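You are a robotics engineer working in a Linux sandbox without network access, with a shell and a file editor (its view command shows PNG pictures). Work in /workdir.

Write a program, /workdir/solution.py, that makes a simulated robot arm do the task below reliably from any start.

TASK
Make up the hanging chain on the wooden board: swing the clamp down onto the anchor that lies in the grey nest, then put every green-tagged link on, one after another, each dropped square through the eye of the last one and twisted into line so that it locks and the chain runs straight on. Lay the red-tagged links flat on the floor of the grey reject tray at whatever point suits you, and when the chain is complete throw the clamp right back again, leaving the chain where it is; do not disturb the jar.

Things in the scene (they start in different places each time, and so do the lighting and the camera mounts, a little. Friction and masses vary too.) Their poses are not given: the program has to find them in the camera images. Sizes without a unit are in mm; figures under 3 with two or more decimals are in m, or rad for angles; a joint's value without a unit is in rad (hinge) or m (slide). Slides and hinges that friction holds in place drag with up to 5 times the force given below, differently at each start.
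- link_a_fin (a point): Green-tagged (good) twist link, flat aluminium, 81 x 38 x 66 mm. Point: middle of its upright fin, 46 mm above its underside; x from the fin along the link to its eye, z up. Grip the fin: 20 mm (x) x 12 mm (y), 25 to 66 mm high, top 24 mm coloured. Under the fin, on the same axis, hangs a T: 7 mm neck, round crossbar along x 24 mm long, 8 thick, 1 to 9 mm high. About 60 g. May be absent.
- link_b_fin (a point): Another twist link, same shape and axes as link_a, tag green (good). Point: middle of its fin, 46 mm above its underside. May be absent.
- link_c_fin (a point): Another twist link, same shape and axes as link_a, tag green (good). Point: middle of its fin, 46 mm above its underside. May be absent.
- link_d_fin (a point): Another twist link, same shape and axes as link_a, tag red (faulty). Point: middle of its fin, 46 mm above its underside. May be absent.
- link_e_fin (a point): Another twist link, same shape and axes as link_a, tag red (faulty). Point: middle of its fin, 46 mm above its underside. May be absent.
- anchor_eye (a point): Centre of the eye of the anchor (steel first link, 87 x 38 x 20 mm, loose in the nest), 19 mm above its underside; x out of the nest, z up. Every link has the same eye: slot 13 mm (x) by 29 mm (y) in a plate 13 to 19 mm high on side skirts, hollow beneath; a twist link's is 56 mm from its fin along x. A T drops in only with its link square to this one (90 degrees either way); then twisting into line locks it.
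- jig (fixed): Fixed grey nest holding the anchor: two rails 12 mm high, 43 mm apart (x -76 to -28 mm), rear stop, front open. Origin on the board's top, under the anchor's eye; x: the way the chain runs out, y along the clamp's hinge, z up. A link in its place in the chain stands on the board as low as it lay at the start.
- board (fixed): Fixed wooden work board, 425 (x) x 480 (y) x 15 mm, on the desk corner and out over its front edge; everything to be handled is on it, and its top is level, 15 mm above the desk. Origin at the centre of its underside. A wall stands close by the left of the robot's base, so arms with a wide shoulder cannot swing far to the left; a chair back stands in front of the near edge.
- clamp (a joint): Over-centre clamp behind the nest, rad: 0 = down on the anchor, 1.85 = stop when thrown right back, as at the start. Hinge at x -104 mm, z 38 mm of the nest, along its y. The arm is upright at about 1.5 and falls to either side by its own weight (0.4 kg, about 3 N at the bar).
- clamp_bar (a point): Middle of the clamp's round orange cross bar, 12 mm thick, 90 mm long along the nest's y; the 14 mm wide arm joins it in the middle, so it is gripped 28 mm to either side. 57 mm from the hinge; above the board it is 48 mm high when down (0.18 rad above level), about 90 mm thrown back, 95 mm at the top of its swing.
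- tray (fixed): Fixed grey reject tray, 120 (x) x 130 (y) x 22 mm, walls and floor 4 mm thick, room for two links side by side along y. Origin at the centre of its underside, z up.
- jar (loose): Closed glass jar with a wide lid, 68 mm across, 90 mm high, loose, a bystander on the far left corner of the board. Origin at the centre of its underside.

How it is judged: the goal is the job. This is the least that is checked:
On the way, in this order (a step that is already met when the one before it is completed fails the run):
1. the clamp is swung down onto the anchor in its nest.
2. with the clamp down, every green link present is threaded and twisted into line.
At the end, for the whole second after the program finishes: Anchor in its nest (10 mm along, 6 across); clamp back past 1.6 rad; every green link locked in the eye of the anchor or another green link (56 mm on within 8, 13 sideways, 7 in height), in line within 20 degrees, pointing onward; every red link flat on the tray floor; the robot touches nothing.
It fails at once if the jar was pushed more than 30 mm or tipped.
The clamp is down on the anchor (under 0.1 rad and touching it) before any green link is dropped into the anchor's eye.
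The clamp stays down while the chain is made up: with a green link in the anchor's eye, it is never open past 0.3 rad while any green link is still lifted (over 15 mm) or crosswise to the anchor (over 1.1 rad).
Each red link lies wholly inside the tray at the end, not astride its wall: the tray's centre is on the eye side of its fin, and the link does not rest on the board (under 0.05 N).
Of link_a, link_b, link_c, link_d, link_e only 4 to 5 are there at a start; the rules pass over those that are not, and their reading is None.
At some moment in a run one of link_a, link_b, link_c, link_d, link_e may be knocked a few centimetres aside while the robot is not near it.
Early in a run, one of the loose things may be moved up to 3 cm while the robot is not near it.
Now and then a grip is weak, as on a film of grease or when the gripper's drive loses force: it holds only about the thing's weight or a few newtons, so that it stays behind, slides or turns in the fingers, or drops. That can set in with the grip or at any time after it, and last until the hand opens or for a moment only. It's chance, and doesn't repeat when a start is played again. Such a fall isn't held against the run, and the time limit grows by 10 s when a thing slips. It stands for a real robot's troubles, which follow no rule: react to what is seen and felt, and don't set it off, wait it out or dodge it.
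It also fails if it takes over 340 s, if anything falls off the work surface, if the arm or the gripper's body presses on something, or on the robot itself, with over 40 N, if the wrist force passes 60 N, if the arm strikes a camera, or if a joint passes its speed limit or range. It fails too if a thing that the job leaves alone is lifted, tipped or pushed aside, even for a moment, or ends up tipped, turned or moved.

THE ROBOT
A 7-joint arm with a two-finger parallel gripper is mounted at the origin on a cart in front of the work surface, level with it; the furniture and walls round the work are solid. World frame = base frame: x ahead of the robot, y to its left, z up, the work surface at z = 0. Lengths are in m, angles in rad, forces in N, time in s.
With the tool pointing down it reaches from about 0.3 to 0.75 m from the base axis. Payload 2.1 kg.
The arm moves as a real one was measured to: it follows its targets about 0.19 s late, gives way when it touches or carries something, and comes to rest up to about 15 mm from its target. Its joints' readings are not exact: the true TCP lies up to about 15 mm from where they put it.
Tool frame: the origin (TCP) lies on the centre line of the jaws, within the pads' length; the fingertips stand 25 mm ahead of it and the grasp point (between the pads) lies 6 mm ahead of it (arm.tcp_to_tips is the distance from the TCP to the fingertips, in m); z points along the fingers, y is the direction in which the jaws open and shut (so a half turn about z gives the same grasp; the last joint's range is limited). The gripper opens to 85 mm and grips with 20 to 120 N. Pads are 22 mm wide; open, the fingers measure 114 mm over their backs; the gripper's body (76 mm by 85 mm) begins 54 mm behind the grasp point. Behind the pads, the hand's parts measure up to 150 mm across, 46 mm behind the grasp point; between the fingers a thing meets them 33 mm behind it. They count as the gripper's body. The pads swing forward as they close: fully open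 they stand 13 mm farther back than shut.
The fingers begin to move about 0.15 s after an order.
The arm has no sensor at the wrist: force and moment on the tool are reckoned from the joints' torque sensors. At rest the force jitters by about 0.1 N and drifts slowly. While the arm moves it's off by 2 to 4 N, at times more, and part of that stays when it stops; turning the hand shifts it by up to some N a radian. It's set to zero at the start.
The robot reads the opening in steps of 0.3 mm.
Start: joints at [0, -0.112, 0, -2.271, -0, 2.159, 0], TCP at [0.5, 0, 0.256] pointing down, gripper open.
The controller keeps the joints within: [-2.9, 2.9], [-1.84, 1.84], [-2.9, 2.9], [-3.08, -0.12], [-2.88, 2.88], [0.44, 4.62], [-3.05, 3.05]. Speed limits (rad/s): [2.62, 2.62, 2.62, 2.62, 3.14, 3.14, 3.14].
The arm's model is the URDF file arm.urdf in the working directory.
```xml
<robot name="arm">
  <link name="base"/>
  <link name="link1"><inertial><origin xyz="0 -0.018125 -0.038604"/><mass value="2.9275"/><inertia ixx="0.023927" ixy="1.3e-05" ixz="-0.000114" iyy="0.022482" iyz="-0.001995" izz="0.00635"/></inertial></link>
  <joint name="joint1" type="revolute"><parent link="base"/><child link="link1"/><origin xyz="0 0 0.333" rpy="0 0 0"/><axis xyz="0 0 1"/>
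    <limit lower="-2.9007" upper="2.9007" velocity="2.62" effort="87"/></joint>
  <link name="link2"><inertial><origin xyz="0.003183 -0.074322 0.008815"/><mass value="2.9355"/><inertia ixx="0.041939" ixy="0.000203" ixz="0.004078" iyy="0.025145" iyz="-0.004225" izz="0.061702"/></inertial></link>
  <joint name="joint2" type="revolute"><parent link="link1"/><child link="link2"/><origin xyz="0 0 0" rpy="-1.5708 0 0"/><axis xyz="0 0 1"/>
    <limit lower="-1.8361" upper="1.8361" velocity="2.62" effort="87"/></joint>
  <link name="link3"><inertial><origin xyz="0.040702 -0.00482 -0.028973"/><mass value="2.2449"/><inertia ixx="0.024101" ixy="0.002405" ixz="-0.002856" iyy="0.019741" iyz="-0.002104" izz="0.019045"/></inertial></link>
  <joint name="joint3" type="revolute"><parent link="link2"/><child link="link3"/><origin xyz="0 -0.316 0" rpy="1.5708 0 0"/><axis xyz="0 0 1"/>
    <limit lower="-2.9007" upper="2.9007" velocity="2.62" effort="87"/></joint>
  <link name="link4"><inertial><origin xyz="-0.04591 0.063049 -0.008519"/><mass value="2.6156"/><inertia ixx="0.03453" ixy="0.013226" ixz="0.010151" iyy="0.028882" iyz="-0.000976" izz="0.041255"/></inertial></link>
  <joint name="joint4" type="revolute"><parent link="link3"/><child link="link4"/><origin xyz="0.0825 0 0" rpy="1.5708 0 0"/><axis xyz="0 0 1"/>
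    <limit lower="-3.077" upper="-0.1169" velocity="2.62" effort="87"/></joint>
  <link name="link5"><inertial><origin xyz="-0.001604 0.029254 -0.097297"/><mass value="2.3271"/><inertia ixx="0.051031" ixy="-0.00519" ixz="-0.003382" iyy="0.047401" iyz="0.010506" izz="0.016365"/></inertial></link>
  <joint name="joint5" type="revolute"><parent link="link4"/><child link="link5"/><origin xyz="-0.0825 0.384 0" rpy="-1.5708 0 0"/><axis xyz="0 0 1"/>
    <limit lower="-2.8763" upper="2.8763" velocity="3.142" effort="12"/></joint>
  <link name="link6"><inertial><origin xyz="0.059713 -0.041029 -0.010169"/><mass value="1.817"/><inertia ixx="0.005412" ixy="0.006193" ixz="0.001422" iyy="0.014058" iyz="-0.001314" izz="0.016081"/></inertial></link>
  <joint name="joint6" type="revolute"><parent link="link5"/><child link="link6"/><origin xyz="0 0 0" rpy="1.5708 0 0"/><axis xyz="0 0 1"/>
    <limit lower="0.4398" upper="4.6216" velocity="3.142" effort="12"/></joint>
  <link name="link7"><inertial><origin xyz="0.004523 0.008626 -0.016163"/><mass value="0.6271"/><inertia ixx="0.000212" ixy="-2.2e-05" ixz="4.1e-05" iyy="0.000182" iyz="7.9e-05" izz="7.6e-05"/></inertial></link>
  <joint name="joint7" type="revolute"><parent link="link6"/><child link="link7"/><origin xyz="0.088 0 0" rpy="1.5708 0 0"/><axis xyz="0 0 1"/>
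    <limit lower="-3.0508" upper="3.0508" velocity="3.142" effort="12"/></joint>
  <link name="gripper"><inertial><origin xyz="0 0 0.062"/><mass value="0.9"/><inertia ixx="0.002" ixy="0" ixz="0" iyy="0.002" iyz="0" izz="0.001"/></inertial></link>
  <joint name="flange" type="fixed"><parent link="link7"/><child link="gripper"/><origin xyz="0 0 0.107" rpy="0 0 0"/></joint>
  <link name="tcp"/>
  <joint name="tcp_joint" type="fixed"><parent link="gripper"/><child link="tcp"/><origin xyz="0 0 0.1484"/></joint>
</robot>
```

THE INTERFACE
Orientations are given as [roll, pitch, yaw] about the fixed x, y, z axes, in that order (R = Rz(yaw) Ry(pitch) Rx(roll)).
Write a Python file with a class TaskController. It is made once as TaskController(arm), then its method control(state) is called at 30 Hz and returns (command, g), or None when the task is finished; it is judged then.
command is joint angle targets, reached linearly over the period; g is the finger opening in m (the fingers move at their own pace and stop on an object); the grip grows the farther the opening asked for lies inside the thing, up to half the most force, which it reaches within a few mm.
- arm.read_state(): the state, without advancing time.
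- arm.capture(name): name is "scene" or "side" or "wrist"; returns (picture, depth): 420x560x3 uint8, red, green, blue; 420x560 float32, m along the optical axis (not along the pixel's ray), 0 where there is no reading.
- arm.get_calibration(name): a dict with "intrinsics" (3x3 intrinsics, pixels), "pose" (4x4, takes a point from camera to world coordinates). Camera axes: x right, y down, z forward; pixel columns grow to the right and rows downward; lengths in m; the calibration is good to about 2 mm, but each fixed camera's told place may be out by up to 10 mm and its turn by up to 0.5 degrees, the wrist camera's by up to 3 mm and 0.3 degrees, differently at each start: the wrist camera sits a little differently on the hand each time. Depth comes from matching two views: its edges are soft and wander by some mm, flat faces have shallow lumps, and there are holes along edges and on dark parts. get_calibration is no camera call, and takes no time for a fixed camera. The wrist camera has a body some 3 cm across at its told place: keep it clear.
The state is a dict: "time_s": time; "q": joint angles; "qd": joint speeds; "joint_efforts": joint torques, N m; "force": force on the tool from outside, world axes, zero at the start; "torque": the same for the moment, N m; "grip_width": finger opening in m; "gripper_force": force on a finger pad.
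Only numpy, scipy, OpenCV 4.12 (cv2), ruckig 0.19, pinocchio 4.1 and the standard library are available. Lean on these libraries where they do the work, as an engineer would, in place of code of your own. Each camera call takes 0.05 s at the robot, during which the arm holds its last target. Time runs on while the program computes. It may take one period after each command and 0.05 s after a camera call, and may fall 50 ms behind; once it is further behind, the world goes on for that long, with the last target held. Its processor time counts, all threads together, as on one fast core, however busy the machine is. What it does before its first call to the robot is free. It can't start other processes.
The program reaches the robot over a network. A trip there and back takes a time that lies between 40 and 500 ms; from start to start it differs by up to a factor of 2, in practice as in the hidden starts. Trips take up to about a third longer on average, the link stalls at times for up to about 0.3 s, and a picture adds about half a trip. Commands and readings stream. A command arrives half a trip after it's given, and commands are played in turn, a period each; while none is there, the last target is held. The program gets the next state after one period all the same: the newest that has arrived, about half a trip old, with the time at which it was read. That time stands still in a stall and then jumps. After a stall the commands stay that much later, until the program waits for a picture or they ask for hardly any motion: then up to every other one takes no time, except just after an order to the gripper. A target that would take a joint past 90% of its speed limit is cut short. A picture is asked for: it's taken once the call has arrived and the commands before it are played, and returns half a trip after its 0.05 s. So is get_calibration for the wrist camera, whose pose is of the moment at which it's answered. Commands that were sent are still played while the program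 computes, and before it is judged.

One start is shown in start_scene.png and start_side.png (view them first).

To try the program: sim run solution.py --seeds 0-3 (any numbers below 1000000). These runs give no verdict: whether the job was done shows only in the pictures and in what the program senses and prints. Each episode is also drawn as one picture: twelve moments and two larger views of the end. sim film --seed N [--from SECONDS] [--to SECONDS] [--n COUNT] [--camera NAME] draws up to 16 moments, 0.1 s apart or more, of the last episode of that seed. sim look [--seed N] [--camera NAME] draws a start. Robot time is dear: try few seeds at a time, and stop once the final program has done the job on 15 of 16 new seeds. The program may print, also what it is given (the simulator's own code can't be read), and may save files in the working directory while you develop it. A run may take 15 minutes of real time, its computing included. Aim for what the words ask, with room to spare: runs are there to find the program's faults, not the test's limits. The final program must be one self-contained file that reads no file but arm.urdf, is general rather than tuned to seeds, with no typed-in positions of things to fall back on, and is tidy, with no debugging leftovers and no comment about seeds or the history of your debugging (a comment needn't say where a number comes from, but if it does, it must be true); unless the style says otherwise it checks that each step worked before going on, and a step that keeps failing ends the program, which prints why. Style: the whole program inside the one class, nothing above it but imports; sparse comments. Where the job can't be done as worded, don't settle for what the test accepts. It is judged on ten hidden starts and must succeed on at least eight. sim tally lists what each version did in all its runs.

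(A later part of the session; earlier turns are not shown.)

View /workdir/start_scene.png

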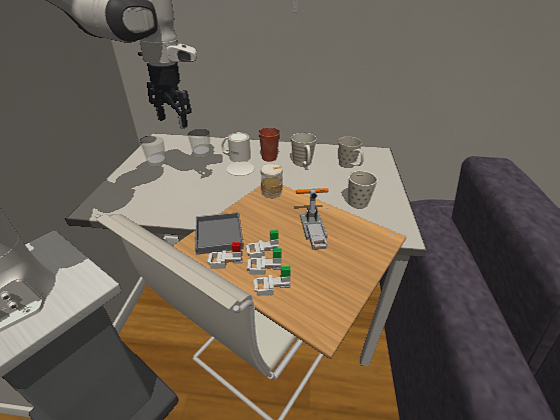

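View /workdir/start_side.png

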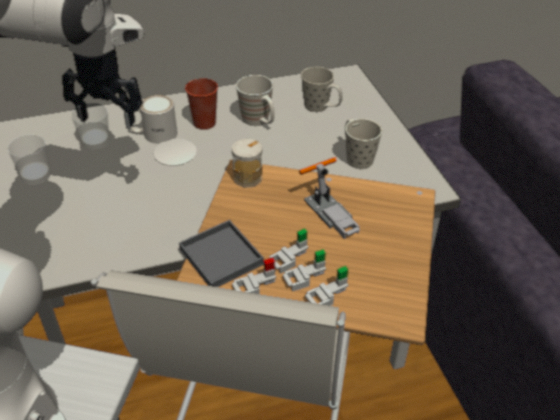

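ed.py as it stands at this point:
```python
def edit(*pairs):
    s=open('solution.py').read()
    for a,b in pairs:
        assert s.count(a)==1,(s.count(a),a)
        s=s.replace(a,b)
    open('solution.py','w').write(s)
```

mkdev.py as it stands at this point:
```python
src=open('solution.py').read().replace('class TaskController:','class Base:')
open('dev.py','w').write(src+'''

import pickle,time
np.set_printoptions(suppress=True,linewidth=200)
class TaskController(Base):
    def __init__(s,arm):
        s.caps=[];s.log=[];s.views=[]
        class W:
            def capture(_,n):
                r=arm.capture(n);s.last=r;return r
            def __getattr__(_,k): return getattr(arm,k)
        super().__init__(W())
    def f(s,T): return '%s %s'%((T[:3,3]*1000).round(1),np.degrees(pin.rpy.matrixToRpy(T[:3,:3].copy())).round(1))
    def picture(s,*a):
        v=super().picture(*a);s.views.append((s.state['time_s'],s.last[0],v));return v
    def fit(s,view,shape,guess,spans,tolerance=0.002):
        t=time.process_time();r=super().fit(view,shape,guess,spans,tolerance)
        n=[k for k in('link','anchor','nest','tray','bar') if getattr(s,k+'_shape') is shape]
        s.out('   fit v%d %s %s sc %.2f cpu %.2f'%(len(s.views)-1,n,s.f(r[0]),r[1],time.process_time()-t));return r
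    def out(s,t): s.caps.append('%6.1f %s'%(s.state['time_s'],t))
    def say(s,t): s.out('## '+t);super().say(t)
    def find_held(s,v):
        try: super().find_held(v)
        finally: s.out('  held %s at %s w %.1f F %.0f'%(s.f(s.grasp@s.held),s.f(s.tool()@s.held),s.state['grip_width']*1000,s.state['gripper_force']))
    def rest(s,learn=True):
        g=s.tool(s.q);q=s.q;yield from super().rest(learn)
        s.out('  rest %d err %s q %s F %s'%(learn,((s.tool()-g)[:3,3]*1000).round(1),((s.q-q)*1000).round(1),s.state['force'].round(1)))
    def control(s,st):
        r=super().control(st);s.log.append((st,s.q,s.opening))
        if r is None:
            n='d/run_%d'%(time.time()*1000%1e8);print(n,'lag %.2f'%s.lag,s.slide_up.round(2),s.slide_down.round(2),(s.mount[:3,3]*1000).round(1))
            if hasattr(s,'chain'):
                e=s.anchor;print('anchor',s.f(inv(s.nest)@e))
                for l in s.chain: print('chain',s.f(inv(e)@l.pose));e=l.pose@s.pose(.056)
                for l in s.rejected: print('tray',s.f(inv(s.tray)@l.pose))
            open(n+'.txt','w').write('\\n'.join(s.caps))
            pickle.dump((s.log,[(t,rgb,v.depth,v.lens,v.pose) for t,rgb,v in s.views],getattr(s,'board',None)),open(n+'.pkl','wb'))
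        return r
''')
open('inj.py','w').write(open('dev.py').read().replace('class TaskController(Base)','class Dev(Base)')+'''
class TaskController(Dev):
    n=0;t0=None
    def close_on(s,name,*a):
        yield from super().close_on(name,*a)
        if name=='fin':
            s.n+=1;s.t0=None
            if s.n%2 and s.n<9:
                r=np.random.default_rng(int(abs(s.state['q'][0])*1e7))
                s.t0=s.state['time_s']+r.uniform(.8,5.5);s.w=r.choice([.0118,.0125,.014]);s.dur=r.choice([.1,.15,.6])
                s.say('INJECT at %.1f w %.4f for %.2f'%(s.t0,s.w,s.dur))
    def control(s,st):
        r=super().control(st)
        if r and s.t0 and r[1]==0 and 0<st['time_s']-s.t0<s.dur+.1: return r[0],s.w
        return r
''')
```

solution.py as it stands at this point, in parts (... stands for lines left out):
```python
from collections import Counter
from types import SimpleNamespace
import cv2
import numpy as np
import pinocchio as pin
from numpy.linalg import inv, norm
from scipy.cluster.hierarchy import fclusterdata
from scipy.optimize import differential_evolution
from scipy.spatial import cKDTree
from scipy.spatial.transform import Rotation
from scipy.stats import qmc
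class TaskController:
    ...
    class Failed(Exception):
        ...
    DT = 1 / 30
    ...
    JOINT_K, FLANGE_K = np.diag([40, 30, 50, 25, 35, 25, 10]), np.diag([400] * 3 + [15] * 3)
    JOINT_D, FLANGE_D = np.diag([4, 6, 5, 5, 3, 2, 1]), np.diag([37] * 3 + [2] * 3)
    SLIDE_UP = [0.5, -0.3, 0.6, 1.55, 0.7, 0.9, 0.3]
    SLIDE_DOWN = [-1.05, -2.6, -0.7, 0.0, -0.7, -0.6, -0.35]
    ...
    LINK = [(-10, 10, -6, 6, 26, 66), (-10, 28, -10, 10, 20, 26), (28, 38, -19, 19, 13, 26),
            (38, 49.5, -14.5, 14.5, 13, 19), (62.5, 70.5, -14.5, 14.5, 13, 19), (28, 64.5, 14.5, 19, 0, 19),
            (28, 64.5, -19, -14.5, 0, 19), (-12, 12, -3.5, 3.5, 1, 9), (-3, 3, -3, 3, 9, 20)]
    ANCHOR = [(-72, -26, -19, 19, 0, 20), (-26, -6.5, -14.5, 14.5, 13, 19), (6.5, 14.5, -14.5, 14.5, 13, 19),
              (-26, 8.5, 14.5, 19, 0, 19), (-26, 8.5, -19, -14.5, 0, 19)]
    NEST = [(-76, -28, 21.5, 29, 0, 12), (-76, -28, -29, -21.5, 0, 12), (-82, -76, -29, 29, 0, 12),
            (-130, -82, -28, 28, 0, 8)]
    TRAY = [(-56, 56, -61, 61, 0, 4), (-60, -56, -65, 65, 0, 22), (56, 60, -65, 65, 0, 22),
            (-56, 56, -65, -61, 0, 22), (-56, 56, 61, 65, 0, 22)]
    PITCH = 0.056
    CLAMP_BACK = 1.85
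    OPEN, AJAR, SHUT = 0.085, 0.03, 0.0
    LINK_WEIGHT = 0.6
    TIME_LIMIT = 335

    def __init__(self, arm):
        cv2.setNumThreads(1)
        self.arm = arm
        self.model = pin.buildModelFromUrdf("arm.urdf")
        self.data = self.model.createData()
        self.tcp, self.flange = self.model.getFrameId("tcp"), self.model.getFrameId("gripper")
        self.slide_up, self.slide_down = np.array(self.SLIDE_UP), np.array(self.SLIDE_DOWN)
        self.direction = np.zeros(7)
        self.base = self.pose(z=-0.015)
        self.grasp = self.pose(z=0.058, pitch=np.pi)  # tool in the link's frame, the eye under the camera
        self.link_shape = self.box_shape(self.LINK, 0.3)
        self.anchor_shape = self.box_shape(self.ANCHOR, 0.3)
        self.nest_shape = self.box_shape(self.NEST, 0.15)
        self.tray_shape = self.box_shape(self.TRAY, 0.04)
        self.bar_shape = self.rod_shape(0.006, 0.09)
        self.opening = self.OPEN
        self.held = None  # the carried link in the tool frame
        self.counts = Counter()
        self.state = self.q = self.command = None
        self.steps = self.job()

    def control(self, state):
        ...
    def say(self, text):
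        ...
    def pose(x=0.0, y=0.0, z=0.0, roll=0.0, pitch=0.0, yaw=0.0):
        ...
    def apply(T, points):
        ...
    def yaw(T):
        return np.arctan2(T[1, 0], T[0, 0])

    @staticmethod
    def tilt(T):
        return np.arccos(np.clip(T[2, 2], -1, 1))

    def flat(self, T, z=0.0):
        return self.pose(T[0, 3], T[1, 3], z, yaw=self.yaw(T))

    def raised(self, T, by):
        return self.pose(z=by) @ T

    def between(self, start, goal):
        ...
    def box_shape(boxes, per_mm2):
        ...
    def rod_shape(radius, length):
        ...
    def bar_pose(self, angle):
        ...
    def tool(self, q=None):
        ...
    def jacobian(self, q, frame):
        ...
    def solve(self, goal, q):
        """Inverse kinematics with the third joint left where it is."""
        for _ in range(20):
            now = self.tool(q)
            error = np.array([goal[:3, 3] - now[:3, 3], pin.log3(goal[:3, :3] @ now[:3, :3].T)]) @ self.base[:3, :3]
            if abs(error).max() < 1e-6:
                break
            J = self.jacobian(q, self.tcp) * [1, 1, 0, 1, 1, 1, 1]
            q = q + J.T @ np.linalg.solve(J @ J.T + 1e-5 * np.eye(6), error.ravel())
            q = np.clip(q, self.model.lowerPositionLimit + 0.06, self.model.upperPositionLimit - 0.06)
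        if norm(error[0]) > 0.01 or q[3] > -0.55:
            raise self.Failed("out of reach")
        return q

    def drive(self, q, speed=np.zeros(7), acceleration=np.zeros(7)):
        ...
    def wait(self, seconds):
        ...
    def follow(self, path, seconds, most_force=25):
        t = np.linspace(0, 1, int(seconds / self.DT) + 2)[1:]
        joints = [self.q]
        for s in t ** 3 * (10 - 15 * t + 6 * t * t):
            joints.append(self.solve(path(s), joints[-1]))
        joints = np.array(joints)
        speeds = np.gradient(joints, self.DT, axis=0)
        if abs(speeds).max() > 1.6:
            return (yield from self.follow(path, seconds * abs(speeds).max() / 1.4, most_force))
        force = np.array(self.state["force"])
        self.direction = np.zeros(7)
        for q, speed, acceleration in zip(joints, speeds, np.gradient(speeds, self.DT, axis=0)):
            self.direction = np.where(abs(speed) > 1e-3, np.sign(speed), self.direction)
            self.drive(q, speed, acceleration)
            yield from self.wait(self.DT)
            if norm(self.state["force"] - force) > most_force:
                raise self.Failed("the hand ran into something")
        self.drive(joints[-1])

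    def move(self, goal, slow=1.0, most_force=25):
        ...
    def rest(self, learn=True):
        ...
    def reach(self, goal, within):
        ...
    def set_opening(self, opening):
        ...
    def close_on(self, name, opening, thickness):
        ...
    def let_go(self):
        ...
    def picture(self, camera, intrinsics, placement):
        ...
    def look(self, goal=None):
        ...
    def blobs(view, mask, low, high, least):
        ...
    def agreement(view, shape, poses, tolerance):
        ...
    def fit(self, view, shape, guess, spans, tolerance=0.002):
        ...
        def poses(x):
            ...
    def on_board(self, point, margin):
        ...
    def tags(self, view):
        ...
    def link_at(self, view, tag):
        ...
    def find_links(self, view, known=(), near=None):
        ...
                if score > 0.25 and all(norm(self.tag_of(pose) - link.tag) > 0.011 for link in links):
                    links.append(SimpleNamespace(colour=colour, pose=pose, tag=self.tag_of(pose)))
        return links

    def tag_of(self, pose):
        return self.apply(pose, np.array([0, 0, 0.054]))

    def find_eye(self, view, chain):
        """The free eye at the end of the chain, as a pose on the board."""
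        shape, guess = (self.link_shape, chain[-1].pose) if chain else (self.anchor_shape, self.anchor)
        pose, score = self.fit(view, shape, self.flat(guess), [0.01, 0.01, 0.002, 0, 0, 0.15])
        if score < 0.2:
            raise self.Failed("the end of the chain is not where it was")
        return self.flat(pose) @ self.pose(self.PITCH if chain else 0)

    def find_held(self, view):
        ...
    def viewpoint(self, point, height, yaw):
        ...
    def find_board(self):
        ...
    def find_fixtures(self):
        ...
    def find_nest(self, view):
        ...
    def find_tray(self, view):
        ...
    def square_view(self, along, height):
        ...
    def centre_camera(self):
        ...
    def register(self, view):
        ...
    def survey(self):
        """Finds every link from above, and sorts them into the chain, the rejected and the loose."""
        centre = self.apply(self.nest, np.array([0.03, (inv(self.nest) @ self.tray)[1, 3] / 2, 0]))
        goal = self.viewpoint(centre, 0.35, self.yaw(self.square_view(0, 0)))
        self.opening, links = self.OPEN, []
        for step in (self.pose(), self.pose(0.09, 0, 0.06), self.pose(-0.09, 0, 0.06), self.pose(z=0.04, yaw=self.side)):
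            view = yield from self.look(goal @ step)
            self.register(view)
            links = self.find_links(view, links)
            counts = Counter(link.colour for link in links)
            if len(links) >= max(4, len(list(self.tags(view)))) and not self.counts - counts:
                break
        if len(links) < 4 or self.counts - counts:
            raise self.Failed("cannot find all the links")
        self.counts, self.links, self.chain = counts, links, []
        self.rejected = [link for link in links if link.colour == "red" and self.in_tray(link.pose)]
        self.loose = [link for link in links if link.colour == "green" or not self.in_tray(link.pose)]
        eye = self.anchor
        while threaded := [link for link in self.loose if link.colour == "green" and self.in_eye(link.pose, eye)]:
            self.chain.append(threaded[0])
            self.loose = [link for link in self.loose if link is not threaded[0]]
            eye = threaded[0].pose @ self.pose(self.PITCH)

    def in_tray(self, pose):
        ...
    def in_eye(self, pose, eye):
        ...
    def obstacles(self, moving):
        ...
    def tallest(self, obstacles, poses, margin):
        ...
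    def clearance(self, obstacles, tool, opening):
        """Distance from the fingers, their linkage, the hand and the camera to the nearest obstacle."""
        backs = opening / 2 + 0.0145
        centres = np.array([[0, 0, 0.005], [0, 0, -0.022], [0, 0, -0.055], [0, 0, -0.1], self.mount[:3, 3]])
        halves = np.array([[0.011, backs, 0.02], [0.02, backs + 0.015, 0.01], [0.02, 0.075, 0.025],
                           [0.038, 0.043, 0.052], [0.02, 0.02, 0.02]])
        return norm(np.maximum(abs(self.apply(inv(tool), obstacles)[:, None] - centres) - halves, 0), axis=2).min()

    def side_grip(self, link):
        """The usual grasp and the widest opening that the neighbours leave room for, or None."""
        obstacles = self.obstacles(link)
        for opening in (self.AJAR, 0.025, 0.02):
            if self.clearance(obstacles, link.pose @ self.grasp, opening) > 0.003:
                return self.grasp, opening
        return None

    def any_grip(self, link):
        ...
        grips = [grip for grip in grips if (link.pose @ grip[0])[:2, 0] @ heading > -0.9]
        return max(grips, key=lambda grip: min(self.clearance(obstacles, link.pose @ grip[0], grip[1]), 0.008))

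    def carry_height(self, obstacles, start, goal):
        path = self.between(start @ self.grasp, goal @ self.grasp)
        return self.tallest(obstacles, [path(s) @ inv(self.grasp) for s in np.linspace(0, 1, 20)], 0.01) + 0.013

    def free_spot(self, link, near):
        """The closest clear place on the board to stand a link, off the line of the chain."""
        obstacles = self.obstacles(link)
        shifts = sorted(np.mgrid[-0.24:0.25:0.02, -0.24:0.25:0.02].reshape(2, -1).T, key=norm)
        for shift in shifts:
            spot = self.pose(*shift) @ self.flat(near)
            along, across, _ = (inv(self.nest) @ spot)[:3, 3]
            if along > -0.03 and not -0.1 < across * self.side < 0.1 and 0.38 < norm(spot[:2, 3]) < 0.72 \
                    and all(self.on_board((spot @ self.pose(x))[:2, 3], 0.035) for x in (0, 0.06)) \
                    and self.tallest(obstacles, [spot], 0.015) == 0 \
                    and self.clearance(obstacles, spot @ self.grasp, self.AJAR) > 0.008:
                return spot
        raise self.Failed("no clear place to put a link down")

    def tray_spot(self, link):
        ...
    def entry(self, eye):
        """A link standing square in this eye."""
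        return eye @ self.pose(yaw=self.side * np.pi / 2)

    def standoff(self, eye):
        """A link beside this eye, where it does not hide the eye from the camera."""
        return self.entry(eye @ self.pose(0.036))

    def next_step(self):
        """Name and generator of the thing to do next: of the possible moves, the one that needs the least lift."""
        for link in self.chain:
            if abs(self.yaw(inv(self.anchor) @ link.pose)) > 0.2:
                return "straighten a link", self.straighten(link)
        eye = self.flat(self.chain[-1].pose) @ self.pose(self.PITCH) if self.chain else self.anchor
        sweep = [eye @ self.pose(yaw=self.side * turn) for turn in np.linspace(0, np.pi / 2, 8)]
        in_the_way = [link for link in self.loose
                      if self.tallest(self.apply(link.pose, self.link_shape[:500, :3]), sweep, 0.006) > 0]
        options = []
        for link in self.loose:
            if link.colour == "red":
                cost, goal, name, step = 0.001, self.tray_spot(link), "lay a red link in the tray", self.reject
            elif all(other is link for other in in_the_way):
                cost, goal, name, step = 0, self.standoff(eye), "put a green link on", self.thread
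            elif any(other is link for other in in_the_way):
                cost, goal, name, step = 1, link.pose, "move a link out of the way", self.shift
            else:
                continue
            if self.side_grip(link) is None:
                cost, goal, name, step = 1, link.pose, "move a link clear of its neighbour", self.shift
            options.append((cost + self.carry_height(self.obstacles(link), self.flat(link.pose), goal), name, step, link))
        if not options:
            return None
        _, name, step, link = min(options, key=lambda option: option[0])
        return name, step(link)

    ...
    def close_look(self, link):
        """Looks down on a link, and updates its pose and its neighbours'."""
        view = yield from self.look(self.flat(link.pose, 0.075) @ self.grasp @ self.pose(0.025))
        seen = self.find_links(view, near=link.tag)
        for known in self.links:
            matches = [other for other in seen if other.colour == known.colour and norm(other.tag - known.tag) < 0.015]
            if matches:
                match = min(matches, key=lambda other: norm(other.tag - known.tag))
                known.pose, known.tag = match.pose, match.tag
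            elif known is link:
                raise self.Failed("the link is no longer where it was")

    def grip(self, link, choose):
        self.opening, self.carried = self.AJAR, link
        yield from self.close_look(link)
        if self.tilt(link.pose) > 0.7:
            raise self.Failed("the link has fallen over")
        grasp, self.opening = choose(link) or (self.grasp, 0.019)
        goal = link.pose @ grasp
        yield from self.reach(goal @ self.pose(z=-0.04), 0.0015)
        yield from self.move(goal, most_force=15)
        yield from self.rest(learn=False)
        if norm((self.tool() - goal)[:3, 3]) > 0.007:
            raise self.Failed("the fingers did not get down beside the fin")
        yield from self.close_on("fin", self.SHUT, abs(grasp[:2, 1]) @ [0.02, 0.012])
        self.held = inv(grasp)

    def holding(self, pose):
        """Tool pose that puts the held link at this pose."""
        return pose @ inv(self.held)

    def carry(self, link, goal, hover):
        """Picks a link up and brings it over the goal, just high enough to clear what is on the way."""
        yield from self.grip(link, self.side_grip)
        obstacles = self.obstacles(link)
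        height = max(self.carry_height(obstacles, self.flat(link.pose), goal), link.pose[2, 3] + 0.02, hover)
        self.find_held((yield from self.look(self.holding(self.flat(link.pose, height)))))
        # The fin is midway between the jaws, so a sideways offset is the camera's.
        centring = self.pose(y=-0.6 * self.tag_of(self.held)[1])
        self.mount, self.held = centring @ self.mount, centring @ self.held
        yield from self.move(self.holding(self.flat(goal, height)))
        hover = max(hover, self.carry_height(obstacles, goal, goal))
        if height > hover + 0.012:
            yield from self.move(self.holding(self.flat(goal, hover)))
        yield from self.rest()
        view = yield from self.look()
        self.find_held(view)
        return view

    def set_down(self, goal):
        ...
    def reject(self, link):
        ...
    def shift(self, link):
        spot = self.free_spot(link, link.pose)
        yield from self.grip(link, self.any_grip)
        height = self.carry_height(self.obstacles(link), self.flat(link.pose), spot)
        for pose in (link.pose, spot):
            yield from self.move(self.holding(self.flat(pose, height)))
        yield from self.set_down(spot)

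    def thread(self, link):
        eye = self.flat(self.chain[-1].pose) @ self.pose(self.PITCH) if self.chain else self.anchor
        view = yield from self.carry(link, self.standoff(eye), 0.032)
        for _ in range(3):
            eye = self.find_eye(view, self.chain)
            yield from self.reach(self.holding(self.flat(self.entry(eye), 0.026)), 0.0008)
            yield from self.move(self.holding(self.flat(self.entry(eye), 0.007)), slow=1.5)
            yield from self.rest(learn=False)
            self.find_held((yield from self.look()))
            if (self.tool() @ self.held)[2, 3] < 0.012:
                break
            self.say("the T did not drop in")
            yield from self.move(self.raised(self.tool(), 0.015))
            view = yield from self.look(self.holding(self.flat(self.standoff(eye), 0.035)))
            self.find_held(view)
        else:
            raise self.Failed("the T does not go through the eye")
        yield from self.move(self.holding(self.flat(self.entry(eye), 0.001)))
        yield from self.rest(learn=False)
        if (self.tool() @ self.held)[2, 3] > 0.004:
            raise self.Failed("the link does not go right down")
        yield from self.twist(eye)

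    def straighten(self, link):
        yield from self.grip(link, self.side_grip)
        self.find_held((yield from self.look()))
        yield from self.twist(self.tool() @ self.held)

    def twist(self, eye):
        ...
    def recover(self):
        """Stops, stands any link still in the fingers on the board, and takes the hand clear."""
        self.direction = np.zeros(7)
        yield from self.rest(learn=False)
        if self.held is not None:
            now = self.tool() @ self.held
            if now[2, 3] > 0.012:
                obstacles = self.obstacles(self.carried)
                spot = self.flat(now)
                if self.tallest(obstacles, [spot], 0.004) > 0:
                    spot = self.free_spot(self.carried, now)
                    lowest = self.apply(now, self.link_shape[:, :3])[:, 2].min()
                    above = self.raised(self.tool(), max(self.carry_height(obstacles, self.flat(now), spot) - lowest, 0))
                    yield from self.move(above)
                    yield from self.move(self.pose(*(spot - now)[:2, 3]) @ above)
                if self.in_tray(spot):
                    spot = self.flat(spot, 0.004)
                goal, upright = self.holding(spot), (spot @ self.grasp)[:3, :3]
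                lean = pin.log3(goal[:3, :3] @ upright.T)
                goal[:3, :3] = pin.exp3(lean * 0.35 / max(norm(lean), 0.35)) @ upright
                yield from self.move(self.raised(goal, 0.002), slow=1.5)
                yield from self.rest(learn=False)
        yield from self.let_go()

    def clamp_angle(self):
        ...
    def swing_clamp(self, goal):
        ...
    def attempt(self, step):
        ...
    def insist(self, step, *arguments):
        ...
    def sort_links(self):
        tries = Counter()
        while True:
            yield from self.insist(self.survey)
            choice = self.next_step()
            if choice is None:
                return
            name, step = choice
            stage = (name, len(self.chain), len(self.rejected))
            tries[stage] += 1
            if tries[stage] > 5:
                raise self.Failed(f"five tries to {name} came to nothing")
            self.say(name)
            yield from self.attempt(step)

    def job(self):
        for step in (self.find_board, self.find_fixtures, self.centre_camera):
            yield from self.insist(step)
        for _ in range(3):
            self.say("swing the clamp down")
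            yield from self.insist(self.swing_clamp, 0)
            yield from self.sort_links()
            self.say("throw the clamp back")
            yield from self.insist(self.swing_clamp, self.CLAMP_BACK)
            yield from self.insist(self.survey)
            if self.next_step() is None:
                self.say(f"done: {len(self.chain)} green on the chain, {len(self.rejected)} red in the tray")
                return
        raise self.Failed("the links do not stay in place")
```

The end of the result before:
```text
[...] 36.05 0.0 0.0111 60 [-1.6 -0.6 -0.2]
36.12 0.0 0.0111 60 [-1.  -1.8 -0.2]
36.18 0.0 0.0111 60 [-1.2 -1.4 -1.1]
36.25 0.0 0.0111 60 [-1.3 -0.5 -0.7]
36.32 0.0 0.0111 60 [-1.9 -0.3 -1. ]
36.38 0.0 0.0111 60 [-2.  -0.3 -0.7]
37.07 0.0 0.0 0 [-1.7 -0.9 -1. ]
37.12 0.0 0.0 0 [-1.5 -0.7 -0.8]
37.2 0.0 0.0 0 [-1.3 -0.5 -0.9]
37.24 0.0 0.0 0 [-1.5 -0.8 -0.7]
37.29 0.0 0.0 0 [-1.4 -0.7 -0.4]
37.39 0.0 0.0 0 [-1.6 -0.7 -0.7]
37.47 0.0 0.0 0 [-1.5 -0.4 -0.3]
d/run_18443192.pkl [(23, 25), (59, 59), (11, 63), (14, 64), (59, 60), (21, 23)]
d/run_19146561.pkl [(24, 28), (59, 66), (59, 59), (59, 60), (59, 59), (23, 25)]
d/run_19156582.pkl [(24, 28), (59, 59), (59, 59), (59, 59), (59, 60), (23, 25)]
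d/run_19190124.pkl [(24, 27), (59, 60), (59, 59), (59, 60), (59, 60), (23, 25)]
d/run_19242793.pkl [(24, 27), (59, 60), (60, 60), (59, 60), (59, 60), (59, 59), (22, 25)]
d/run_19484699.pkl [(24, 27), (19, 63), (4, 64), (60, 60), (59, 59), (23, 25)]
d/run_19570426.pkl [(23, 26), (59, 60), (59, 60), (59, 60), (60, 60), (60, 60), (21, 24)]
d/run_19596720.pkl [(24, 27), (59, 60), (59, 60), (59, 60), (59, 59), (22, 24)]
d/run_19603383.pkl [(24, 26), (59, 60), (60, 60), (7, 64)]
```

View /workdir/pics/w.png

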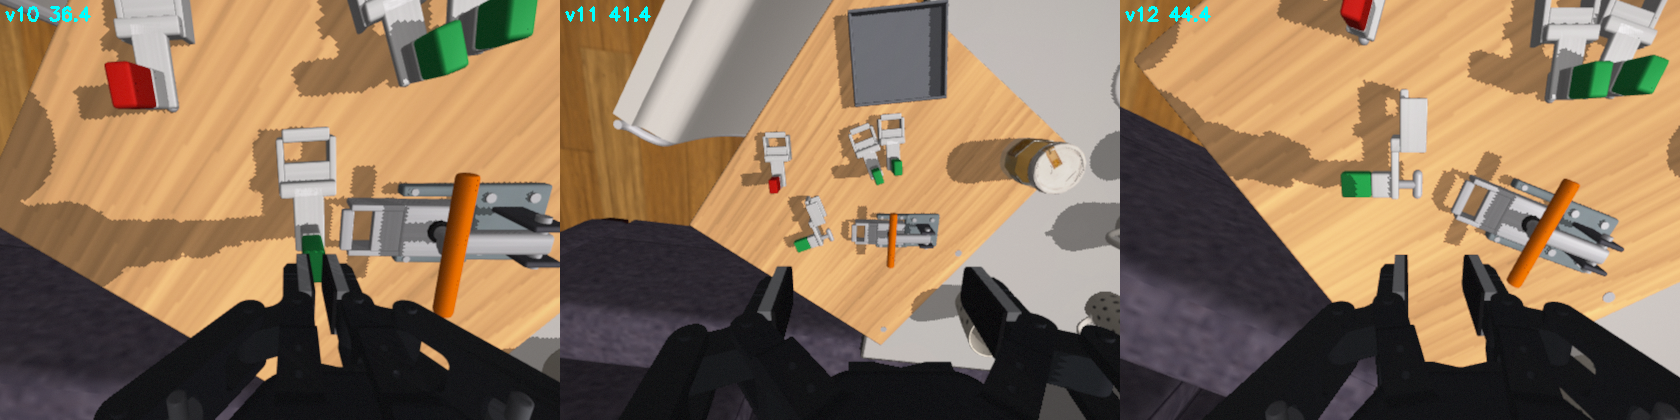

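```bash
cd /workdir; python3 -c "
import pickle,numpy as np,glob
for f in ('18443192','19484699','19603383'):
    l,v,b=pickle.load(open('d/run_%s.pkl'%f,'rb'));c=[]
    for s,q,g in l:
        if g==0: c.append(s)
        elif c:
            F=np.array([s['gripper_force'] for s in c])
            if F[25:].min()<40:
                i=25+F[25:].argmin();print(f,round(c[0]['time_s'],1),round(c[i]['time_s'],1),F[i-8:i+10].round(),[round(s['grip_width']*1000,1) for s in c[i-3:i+5]],(F[25:]<40).sum())
            c=[]
"; grep held d/run_19484699.txt | head -8
```

```text
18443192 50.0 51.3 [12. 12. 12. 12. 12. 12. 12. 11. 11. 63. 63. 63. 63. 63. 63. 63. 63. 63.] [11.9, 11.9, 11.9, 11.9, 11.1, 11.1, 11.1, 11.1] 14
18443192 66.9 68.1 [15. 15. 15. 15. 15. 15. 15. 15. 14. 64. 63. 64. 64. 64. 64. 64. 64. 64.] [11.9, 11.9, 11.9, 11.9, 11.1, 11.1, 11.1, 11.1] 12
19484699 30.4 31.6 [19. 19. 19. 19. 19. 19. 19. 19. 19. 63. 63. 63. 63. 63. 63. 63. 63. 63.] [11.9, 11.9, 11.9, 11.9, 11.1, 11.1, 11.1, 11.1] 12
19484699 53.3 55.0 [59. 59. 59. 59. 59. 59. 59. 59.  4. 63. 63. 63. 63. 63. 63. 63. 63. 63.] [11.3, 11.3, 11.3, 11.9, 11.1, 11.1, 11.1, 11.1] 1
19603383 71.2 72.4 [ 8.  8.  8.  8.  8.  8.  8.  8.  7. 64. 63. 63. 63. 63. 63. 63. 63. 63.] [11.9, 11.9, 11.9, 11.9, 11.1, 11.1, 11.1, 11.1] 12
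  32.4   held [-1.6 -1.2 -1.5] [-0.4  3.9  0.2] at [ 446.5 -406.7   37. ] [ -0.3   3.9 136.9] w 11.1 F 63
  34.5   held [-1.5 -0.7 -1.6] [-0.6  3.8  0.2] at [ 509.5 -505.    39.8] [ -0.5  -0.1 127.7] w 11.1 F 63
  38.7   held [-1.7 -0.4 -1.5] [-0.7  3.8  0.5] at [ 536.2 -483.     6.4] [ -0.1  -0.1 127.6] w 11.1 F 63
  56.0   held [-2.5 -0.4 -2.5] [-0.6  5.2  0.6] at [ 365.8 -361.    77.4] [ -0.6   5.3 126.8] w 11.1 F 63
  59.4   held [-2.1 -0.7 -3.7] [-0.7  4.8  0.5] at [ 460.1 -538.3   33.9] [ -0.6  -0.3 126.2] w 11.1 F 63
  63.3   held [-1.8 -0.7 -4.1] [-0.6  4.5  0.6] at [ 490.7 -517.6    5.8] [  0.1  -0.4 126.6] w 11.1 F 63
  80.0   held [ 1.4 -0.8 -0.3] [-0.8 -0.1  0.2] at [ 416.9 -475.2   34.9] [ -0.7  -0.1 127.3] w 11.3 F 60
  82.5   held [ 1.1 -0.3 -0.2] [-0.3  0.1 -0.1] at [ 431.6 -248.9   32. ] [  1.1   0.2 128. ] w 11.3 F 60
```

```bash
cd /workdir; python3 - <<'E'
from ed import edit
edit(
('''        """Inverse kinematics with the third joint left where it is."""
''','''        """Inverse kinematics; the third joint is left where it is unless the hand leans."""
        weights = np.array([1, 1, np.clip(4 * (self.lean(goal) - 0.15), 0, 1), 1, 1, 1, 1])
'''),
("self.tcp) * [1, 1, 0, 1, 1, 1, 1]\n            q = q + J.T @ np.linalg.solve(J @ J.T + 1e-5 * np.eye(6), error.ravel())",
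 "self.tcp) * weights\n            q = q + weights * (J.T @ np.linalg.solve(J @ J.T + 1e-5 * np.eye(6), error.ravel()))"),
('''> 0.01 or q[3] > -0.55:
            raise self.Failed("out of reach")
        return q
''','''> 0.01 or norm(error[1]) > 0.2 or q[3] > -0.55:
            raise self.Failed("out of reach")
        return q

    def reachable(self, goals):
        q = self.q
        try:
            for goal in goals:
                path = self.between(self.tool(q), goal)
                for s in np.linspace(0.1, 1, 10):
                    q = self.solve(path(s), q)
        except self.Failed:
            return False
        return True
'''),
('''    def flat(self''','''    def lean(self, tool):
        return np.pi - self.tilt(tool)

    def flat(self'''),
('''most_force:
                raise''','''most_force:
                self.drive(np.array(self.state["q"]))
                raise'''),
('''        self.direction = np.zeros(7)
        yield from self.rest(learn=False)
        if self.held''','''        self.direction = np.zeros(7)
        self.drive(self.q)
        yield from self.rest(learn=False)
        if self.held'''),
('''                goal, upright = self.holding(spot), (spot @ self.grasp)[:3, :3]
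                lean = pin.log3(goal[:3, :3] @ upright.T)
                goal[:3, :3] = pin.exp3(lean * 0.35 / max(norm(lean), 0.35)) @ upright
''','''                goal = self.holding(spot)
                if self.lean(goal) > 0.35:
                    axis = np.cross(goal[:3, 2], [0, 0, -1])
                    goal[:3, :3] = pin.exp3(axis / norm(axis) * (self.lean(goal) - 0.35)) @ goal[:3, :3]
'''),
("                    lowest = self.apply(now, self.link_shape[:, :3])[:, 2].min()\n                    above = self.raised(self.tool(), max(self.carry_height(obstacles, self.flat(now), spot) - lowest, 0))",
 "                    height = self.carry_height(obstacles, self.flat(now), spot)\n                    above = self.raised(self.tool(), max(height - self.lowest(now), 0))"),
('''    def find_eye(''','''    def lowest(self, pose):
        return self.apply(pose, self.link_shape[:, :3])[:, 2].min()

    def find_eye('''),
('''        self.counts, self.links, self.chain = counts, links, []
''','''        self.counts, self.links, self.chain = self.counts or counts, links, []
        tall = view.points[::5, ::5][abs(view.points[::5, ::5, 2] - 0.15) < 0.072]
        self.surroundings = tall[cKDTree([link.tag for link in links]).query(tall)[0] > 0.07]
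'''),
('''[0, 0, -0.1], self.mount[:3, 3]])''','''[0, 0, -0.1], [0, 0, -0.23],
                            self.mount[:3, 3]])'''),
("[0.038, 0.043, 0.052], [0.02","[0.038, 0.043, 0.052], [0.09, 0.09, 0.08], [0.02"),
("the hand and the camera to","the hand, the wrist and the camera to"),
('''    def free_spot(self, link, near):
        """The closest clear place on the board to stand a link, off the line of the chain."""
        obstacles = self.obstacles(link)
''','''    def free_spots(self, link, near, grasp):
        """Clear places on the board to stand a link, off the line of the chain, the closest first."""
        obstacles = np.vstack([self.obstacles(link), self.surroundings])
'''),
('''self.clearance(obstacles, spot @ self.grasp, self.AJAR) > 0.008:
                return spot
        raise self.Failed("no clear place to put a link down")
''','''min(self.clearance(obstacles, spot @ way, self.AJAR) for way in (grasp, self.grasp)) > 0.008:
                yield spot

    def free_spot(self, link, near, grasp):
        spot = next(self.free_spots(link, near, grasp), None)
        if spot is None:
            raise self.Failed("no clear place to put a link down")
        return spot

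    def plan_righting(self, link):
        """Grasp, opening and tool pose at release that stand a fallen link up, the hand leaning at both ends."""
        obstacles = np.vstack([self.obstacles(link), self.surroundings])

        def slanted(quarter, slant):
            return self.pose(z=0.053, pitch=np.pi, yaw=quarter * np.pi / 2) @ self.pose(pitch=slant) @ self.pose(z=-0.01)

        ways = [(self.lean(link.pose @ slanted(quarter, slant)), quarter, slant)
                for quarter in range(4) for slant in np.linspace(-1.05, 1.05, 15)]
        for lean, quarter, slant in sorted(ways, key=lambda way: max(way[0], abs(way[2]) - 0.25)):
            grasp, opening = slanted(quarter, slant), 0.034 if quarter % 2 else 0.026
            tips = self.apply(link.pose @ grasp, np.array([[x, y, 0.025] for x in (-0.011, 0.011) for y in (-0.025, 0.025)]))
            back = max(0.003 - tips[:, 2].min(), 0) / max(np.cos(lean), 0.1)
            if lean > 0.85 or back > 0.012 or self.clearance(obstacles, link.pose @ grasp, opening) < 0.002:
                continue
            grasp = grasp @ self.pose(z=-back)
            # Let go within 0.2 rad of upright, a link settles onto its skirts by itself.
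            release = slanted(quarter, slant - np.clip(slant, -0.2, 0.2)) @ self.pose(z=-back)
            for turn in (0, 0.8, -0.8, 1.6, -1.6):
                near = self.pose(*link.pose[:2, 3], yaw=self.yaw(self.entry(self.anchor)) + turn)
                spot = next(self.free_spots(link, near, release), None)
                if spot is not None and self.reachable([link.pose @ grasp, spot @ release]):
                    return grasp, opening, self.raised(spot @ release, 0.001 - self.lowest(spot @ release @ inv(grasp)))
        raise self.Failed("a link has fallen over in a way that the hand cannot put right")
'''),
('''                      if self.tallest(self.apply(link.pose, self.link_shape[:500, :3]), sweep, 0.006) > 0]
''','''                      if self.tallest(points := self.apply(link.pose, self.link_shape[:500, :3]), sweep, 0.006) > 0
                      or self.tallest(points, [self.standoff(eye)], 0.006) > 0.03]
'''),
('''            if self.side_grip(link) is None:
''','''            if self.tilt(link.pose) > self.FALLEN:
                cost, goal, name, step = 2, link.pose, "stand a fallen link up", self.stand_up
            elif self.side_grip(link) is None:
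'''),
("    LINK_WEIGHT = 0.6\n","    LINK_WEIGHT = 0.6\n    FALLEN = 0.5\n"),
('''    def next_step(self):
        """Name and generator of the thing to do next: of the possible moves, the one that needs the least lift."""
''','''    def options(self):
        """What can be done next, as (name, step, link), the move that needs the least lift first."""
'''),
('return "straighten a link", self.straighten(link)','return [("straighten a link", self.straighten, link)]'),
('''            options.append((cost + self.carry_height(self.obstacles(link), self.flat(link.pose), goal), name, step, link))
        if not options:
            return None
        _, name, step, link = min(options, key=lambda option: option[0])
        return name, step(link)
''','''            cost += self.carry_height(self.obstacles(link), self.flat(link.pose), self.flat(goal))
            options.append((cost, name, step, link))
        return [option[1:] for option in sorted(options, key=lambda option: option[0])]
'''),
('''            choice = self.next_step()
            if choice is None:
                return
            name, step = choice
            stage = (name, len(self.chain), len(self.rejected))
            tries[stage] += 1
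            if tries[stage] > 5:
                raise self.Failed(f"five tries to {name} came to nothing")
            self.say(name)
            yield from self.attempt(step)
''','''            options, stage = self.options(), (len(self.chain), len(self.rejected))
            if not options:
                return
            name, step, link = min(options, key=lambda option: tries[option[0], stage] // 2)
            tries[name, stage] += 1
            if tries[name, stage] > 5:
                raise self.Failed(f"five tries to {name} came to nothing")
            self.say(name)
            yield from self.attempt(step(link))

    def check_anchor(self):
        view = yield from self.look(self.square_view(-0.04, 0.17))
        nest, _ = self.fit(view, self.nest_shape, self.nest, [0.008, 0.008, 0, 0, 0, 0])
        anchor, _ = self.fit(view, self.anchor_shape, self.anchor, [0.025, 0.01, 0, 0, 0, 0.1])
        if (abs((inv(nest) @ anchor)[:2, 3]) > [0.01, 0.006]).any():
            raise self.Failed("the anchor has left its nest")
'''),
('''            if self.next_step() is None:
''','''            if not self.options():
                yield from self.check_anchor()
'''),
('''        view = yield from self.look(self.flat(link.pose, 0.075) @ self.grasp @ self.pose(0.025))
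''','''        if self.tilt(link.pose) < self.FALLEN:
            self.opening, goal = self.AJAR, self.flat(link.pose, 0.075) @ self.grasp @ self.pose(0.025)
        else:
            self.opening, goal = self.OPEN, self.viewpoint(link.tag, 0.17, np.arctan2(link.tag[1], link.tag[0]))
        view = yield from self.look(goal)
'''),
('''    def grip(self, link, choose):
        self.opening, self.carried = self.AJAR, link
        yield from self.close_look(link)
        if self.tilt(link.pose) > 0.7:
            raise self.Failed("the link has fallen over")
        grasp, self.opening = choose(link) or (self.grasp, 0.019)
''','''    def grip(self, link, grasp, opening):
        self.opening, self.carried = opening, link
'''),
('''    def holding(self''','''    def take(self, link):
        yield from self.close_look(link)
        yield from self.grip(link, self.grasp, self.room_to_open(link) or 0.019)

    def holding(self'''),
("self.grip(link, self.side_grip)\n        obstacles","self.take(link)\n        obstacles"),
("self.grip(link, self.side_grip)\n        self.find","self.take(link)\n        self.find"),
("elif self.side_grip(link)","elif self.room_to_open(link)"),
('''    def side_grip(self, link):
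        """The usual grasp and the widest opening that the neighbours leave room for, or None."""''','''    def room_to_open(self, link):
        """The widest opening that the neighbours leave room for in the usual grasp, or None."""'''),
("return self.grasp, opening\n","return opening\n"),
('''        spot = self.free_spot(link, link.pose)
        yield from self.grip(link, self.any_grip)
''','''        yield from self.close_look(link)
        grasp, opening = self.any_grip(link)
        spot = self.free_spot(link, link.pose, grasp)
        yield from self.grip(link, grasp, opening)
'''),
("self.free_spot(self.carried, now)","self.free_spot(self.carried, now, self.grasp)"),
('''    def thread(self''','''    def stand_up(self, link):
        yield from self.close_look(link)
        grasp, opening, release = self.plan_righting(link)
        above = self.raised(link.pose @ grasp, 0.11)
        yield from self.move(above)
        yield from self.grip(link, grasp, opening)
        yield from self.move(above)
        yield from self.move(self.raised(release, 0.085))
        yield from self.set_down(release @ self.held)
        now = self.tool(self.q)
        yield from self.move(self.pose(now[0, 3], now[1, 3], 0.17, np.pi, 0, self.yaw(now)))

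    def thread(self'''),
)
E
cat >> mkdev.py <<'E'
open('tip.py','w').write(open('dev.py').read().replace('class TaskController(Base)','class Dev(Base)')+'''
class TaskController(Dev):
    n=0;m=0
    def thread(s,link):
        s.n+=1
        if s.n!=1: return (yield from super().thread(link))
        r=np.random.default_rng(int(abs(s.state['q'][0])*1e7))
        yield from s.take(link)
        yield from s.move(s.holding(s.flat(link.pose,.09)))
        a,b=r.uniform(-.7,.9),r.choice([-.75,.75]);s.say('TIP %.2f %.2f'%(a,b))
        g=s.entry(s.anchor@s.pose(.1,-.0))@s.pose(z=.025,yaw=a,roll=b)
        yield from s.move(s.holding(s.raised(g,.08)))
        yield from s.move(s.holding(g));yield from s.rest()
        s.opening=.085
        yield from s.let_go()
    def twist(s,eye):
        s.m+=1
        if s.m==2: s.say('LET GO SQUARE');yield from s.let_go()
        else: yield from super().twist(eye)
''')
E
python3 mkdev.py; sim run tip.py --seeds 11-14
```

```text
seed 11: ran (181.76 s, 3.36 s of it while the program computed)
  peaks (forces smoothed over 0.04 s; joint_speed as a share of its limit): {'wrist_N': 14.1, 'joint_speed': 0.49}
  printed:
    [  9.6 s] swing the clamp down
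    [ 26.0 s] put a green link on
    [ 34.1 s] TIP -0.08 0.75
    [ 41.7 s] put a green link on
    [ 65.8 s] lay a red link in the tray
    [ 83.9 s] move a link clear of its neighbour
    [100.0 s] put a green link on
    [115.2 s] LET GO SQUARE
    [119.2 s] straighten a link
    [134.2 s] put a green link on
    [158.3 s] throw the clamp back
    [179.7 s] done: 3 green on the chain, 1 red in the tray
    d/run_21052970 lag 0.34 [ 0.48 -0.28  0.53  1.6   0.82  0.89  0.3 ] [-1.1  -2.49 -0.7   0.17 -0.75 -0.58 -0.33] [ -82.1   17.1 -116.6]
    anchor [-1.3  1.3  0. ] [ 0.   0.  -0.6]
    chain [-1.3  0.2 -0.7] [ 0.   0.  -0.2]
    chain [0.3 1.1 0.1] [ 0.   0.  -0.6]
    chain [ 0.8 -0.7 -0.5] [ 0.  -0.   1.2]
    tray [-30.4 -27.2   3.3] [ 0.   0.  -0.4]
seed 12: stopped at 179.47 s: the program stopped with an error, or used up its computing time (179.47 s, 3.95 s of it while the program computed)
  peaks (forces smoothed over 0.04 s; joint_speed as a share of its limit): {'wrist_N': 11.39, 'joint_speed': 0.51}
  printed:
    Traceback (most recent call last):
      File "/workdir/tip.py", line 994, in control
        pickle.dump((s.log,[(t,rgb,v.depth,v.lens,v.pose) for t,rgb,v in s.views],getattr(s,'board',None)),open(n+'.pkl','wb'))
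        ~~~~~~~~~~~^^^^^^^^^^^^^^^^^^^^^^^^^^^^^^^^^^^^^^^^^^^^^^^^^^^^^^^^^^^^^^^^^^^^^^^^^^^^^^^^^^^^^^^^^^^^^^^^^^^^^^^^^^^^
    OSError: [Errno 27] File too large
    [  8.7 s] swing the clamp down
    [ 23.7 s] lay a red link in the tray
    [ 40.1 s] lay a red link in the tray
    [ 56.1 s] put a green link on
    [ 63.3 s] TIP 0.34 -0.75
    [ 70.8 s] put a green link on
    [ 92.0 s] move a link clear of its neighbour
    [106.5 s] put a green link on
    [120.6 s] LET GO SQUARE
    [124.4 s] straighten a link
    [138.4 s] put a green link on
    [160.1 s] throw the clamp back
    [179.0 s] done: 3 green on the chain, 2 red in the tray
    d/run_21074209 lag 0.25 [ 0.49 -0.34  0.2   1.64  0.81  0.91  0.3 ] [-1.07 -2.48 -0.65  0.17 -0.75 -0.57 -0.33] [ -78.9   15.7 -116.6]
    anchor [-1.8  0.3  0. ] [ 0.   0.  -0.5]
    chain [ 0.5  1.  -0.5] [ 0.  -0.   0.9]
    chain [ 2.1 -1.2 -0.2] [ 0.  -0.   0.1]
    chain [ 1.3  1.1 -0.2] [ 0.   0.  -1.3]
    tray [-30.  -28.3   3.3] [ 0.   0.  -0.3]
    tray [-29.9  28.1   3.3] [ 0.  -0.   0.7]
seed 13: stopped at 180.57 s: the program stopped with an error, or used up its computing time (180.57 s, 3.82 s of it while the program computed)
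  peaks (forces smoothed over 0.04 s; joint_speed as a share of its limit): {'wrist_N': 13.68, 'joint_speed': 0.5}
  printed:
    Traceback (most recent call last):
      File "/workdir/tip.py", line 994, in control
        pickle.dump((s.log,[(t,rgb,v.depth,v.lens,v.pose) for t,rgb,v in s.views],getattr(s,'board',None)),open(n+'.pkl','wb'))
        ~~~~~~~~~~~^^^^^^^^^^^^^^^^^^^^^^^^^^^^^^^^^^^^^^^^^^^^^^^^^^^^^^^^^^^^^^^^^^^^^^^^^^^^^^^^^^^^^^^^^^^^^^^^^^^^^^^^^^^^
    OSError: [Errno 27] File too large
    [  9.4 s] swing the clamp down
    [ 25.7 s] put a green link on
    [ 33.5 s] TIP 0.55 0.75
    [ 41.3 s] put a green link on
    [ 64.9 s] lay a red link in the tray
    [ 81.9 s] put a green link on
    [ 97.9 s] LET GO SQUARE
    [101.9 s] straighten a link
    [117.9 s] put a green link on
    [142.3 s] lay a red link in the tray
    [159.5 s] throw the clamp back
    [180.0 s] done: 3 green on the chain, 2 red in the tray
    d/run_21069139 lag 0.32 [ 0.49 -0.33  0.57  1.63  0.82  0.9   0.3 ] [-1.04 -2.35 -1.1   0.2  -0.75 -0.56 -0.33] [ -79.9   17.7 -116.6]
    anchor [-1.6  1.4  0. ] [ 0.  0. -1.]
    chain [-3.1  1.5 -0.6] [ 0.   0.  -0.3]
    chain [ 3.5 -0.3 -0.1] [ 0.   0.  -0.4]
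    chain [-0.5  0.6 -0.2] [ 0.  -0.   0.7]
    tray [-29.5 -27.7   3.1] [ 0.   0.  -0.1]
    tray [-28.8  28.6   3.2] [ 0.   0.  -0.3]
seed 14: stopped at 174.05 s: the program stopped with an error, or used up its computing time (174.05 s, 3.69 s of it while the program computed)
  peaks (forces smoothed over 0.04 s; joint_speed as a share of its limit): {'wrist_N': 16.11, 'joint_speed': 0.48}
  printed:
    Traceback (most recent call last):
      File "/workdir/tip.py", line 994, in control
        pickle.dump((s.log,[(t,rgb,v.depth,v.lens,v.pose) for t,rgb,v in s.views],getattr(s,'board',None)),open(n+'.pkl','wb'))
        ~~~~~~~~~~~^^^^^^^^^^^^^^^^^^^^^^^^^^^^^^^^^^^^^^^^^^^^^^^^^^^^^^^^^^^^^^^^^^^^^^^^^^^^^^^^^^^^^^^^^^^^^^^^^^^^^^^^^^^^
    OSError: [Errno 27] File too large
    [ 12.6 s] swing the clamp down
    [ 27.8 s] put a green link on
    [ 35.1 s] TIP -0.14 0.75
    [ 42.5 s] put a green link on
    [ 65.0 s] put a green link on
    [ 78.8 s] LET GO SQUARE
    [ 82.9 s] straighten a link
    [ 98.5 s] put a green link on
    [122.1 s] lay a red link in the tray
    [138.3 s] lay a red link in the tray
    [154.5 s] throw the clamp back
    [173.6 s] done: 3 green on the chain, 2 red in the tray
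    d/run_21045878 lag 0.27 [ 0.49 -0.3   0.51  1.61  0.79  0.89  0.3 ] [-1.11 -2.56 -0.7   0.17 -0.77 -0.59 -0.33] [ -81.3   16.6 -116.6]
    anchor [ 0.8 -0.6  0. ] [ 0.   0.  -0.7]
    chain [ 1.6 -0.8 -0.7] [ 0.   0.  -0.6]
    chain [1.8 1.  0. ] [ 0.  -0.   1.5]
    chain [ 0.7  0.2 -0.1] [ 0.   0.  -1.5]
    tray [-28.9 -27.3   3.1] [ 0.  -0.   0.5]
    tray [-29.7  28.8   3.1] [ 0.  -0.   0.1]
seed 11 drawn, picture: /workdir/pics/film_26_11.png
seed 12 drawn, picture: /workdir/pics/film_26_12.png
seed 13 drawn, picture: /workdir/pics/film_26_13.png
seed 14 drawn, picture: /workdir/pics/film_26_14.png
4 run
```

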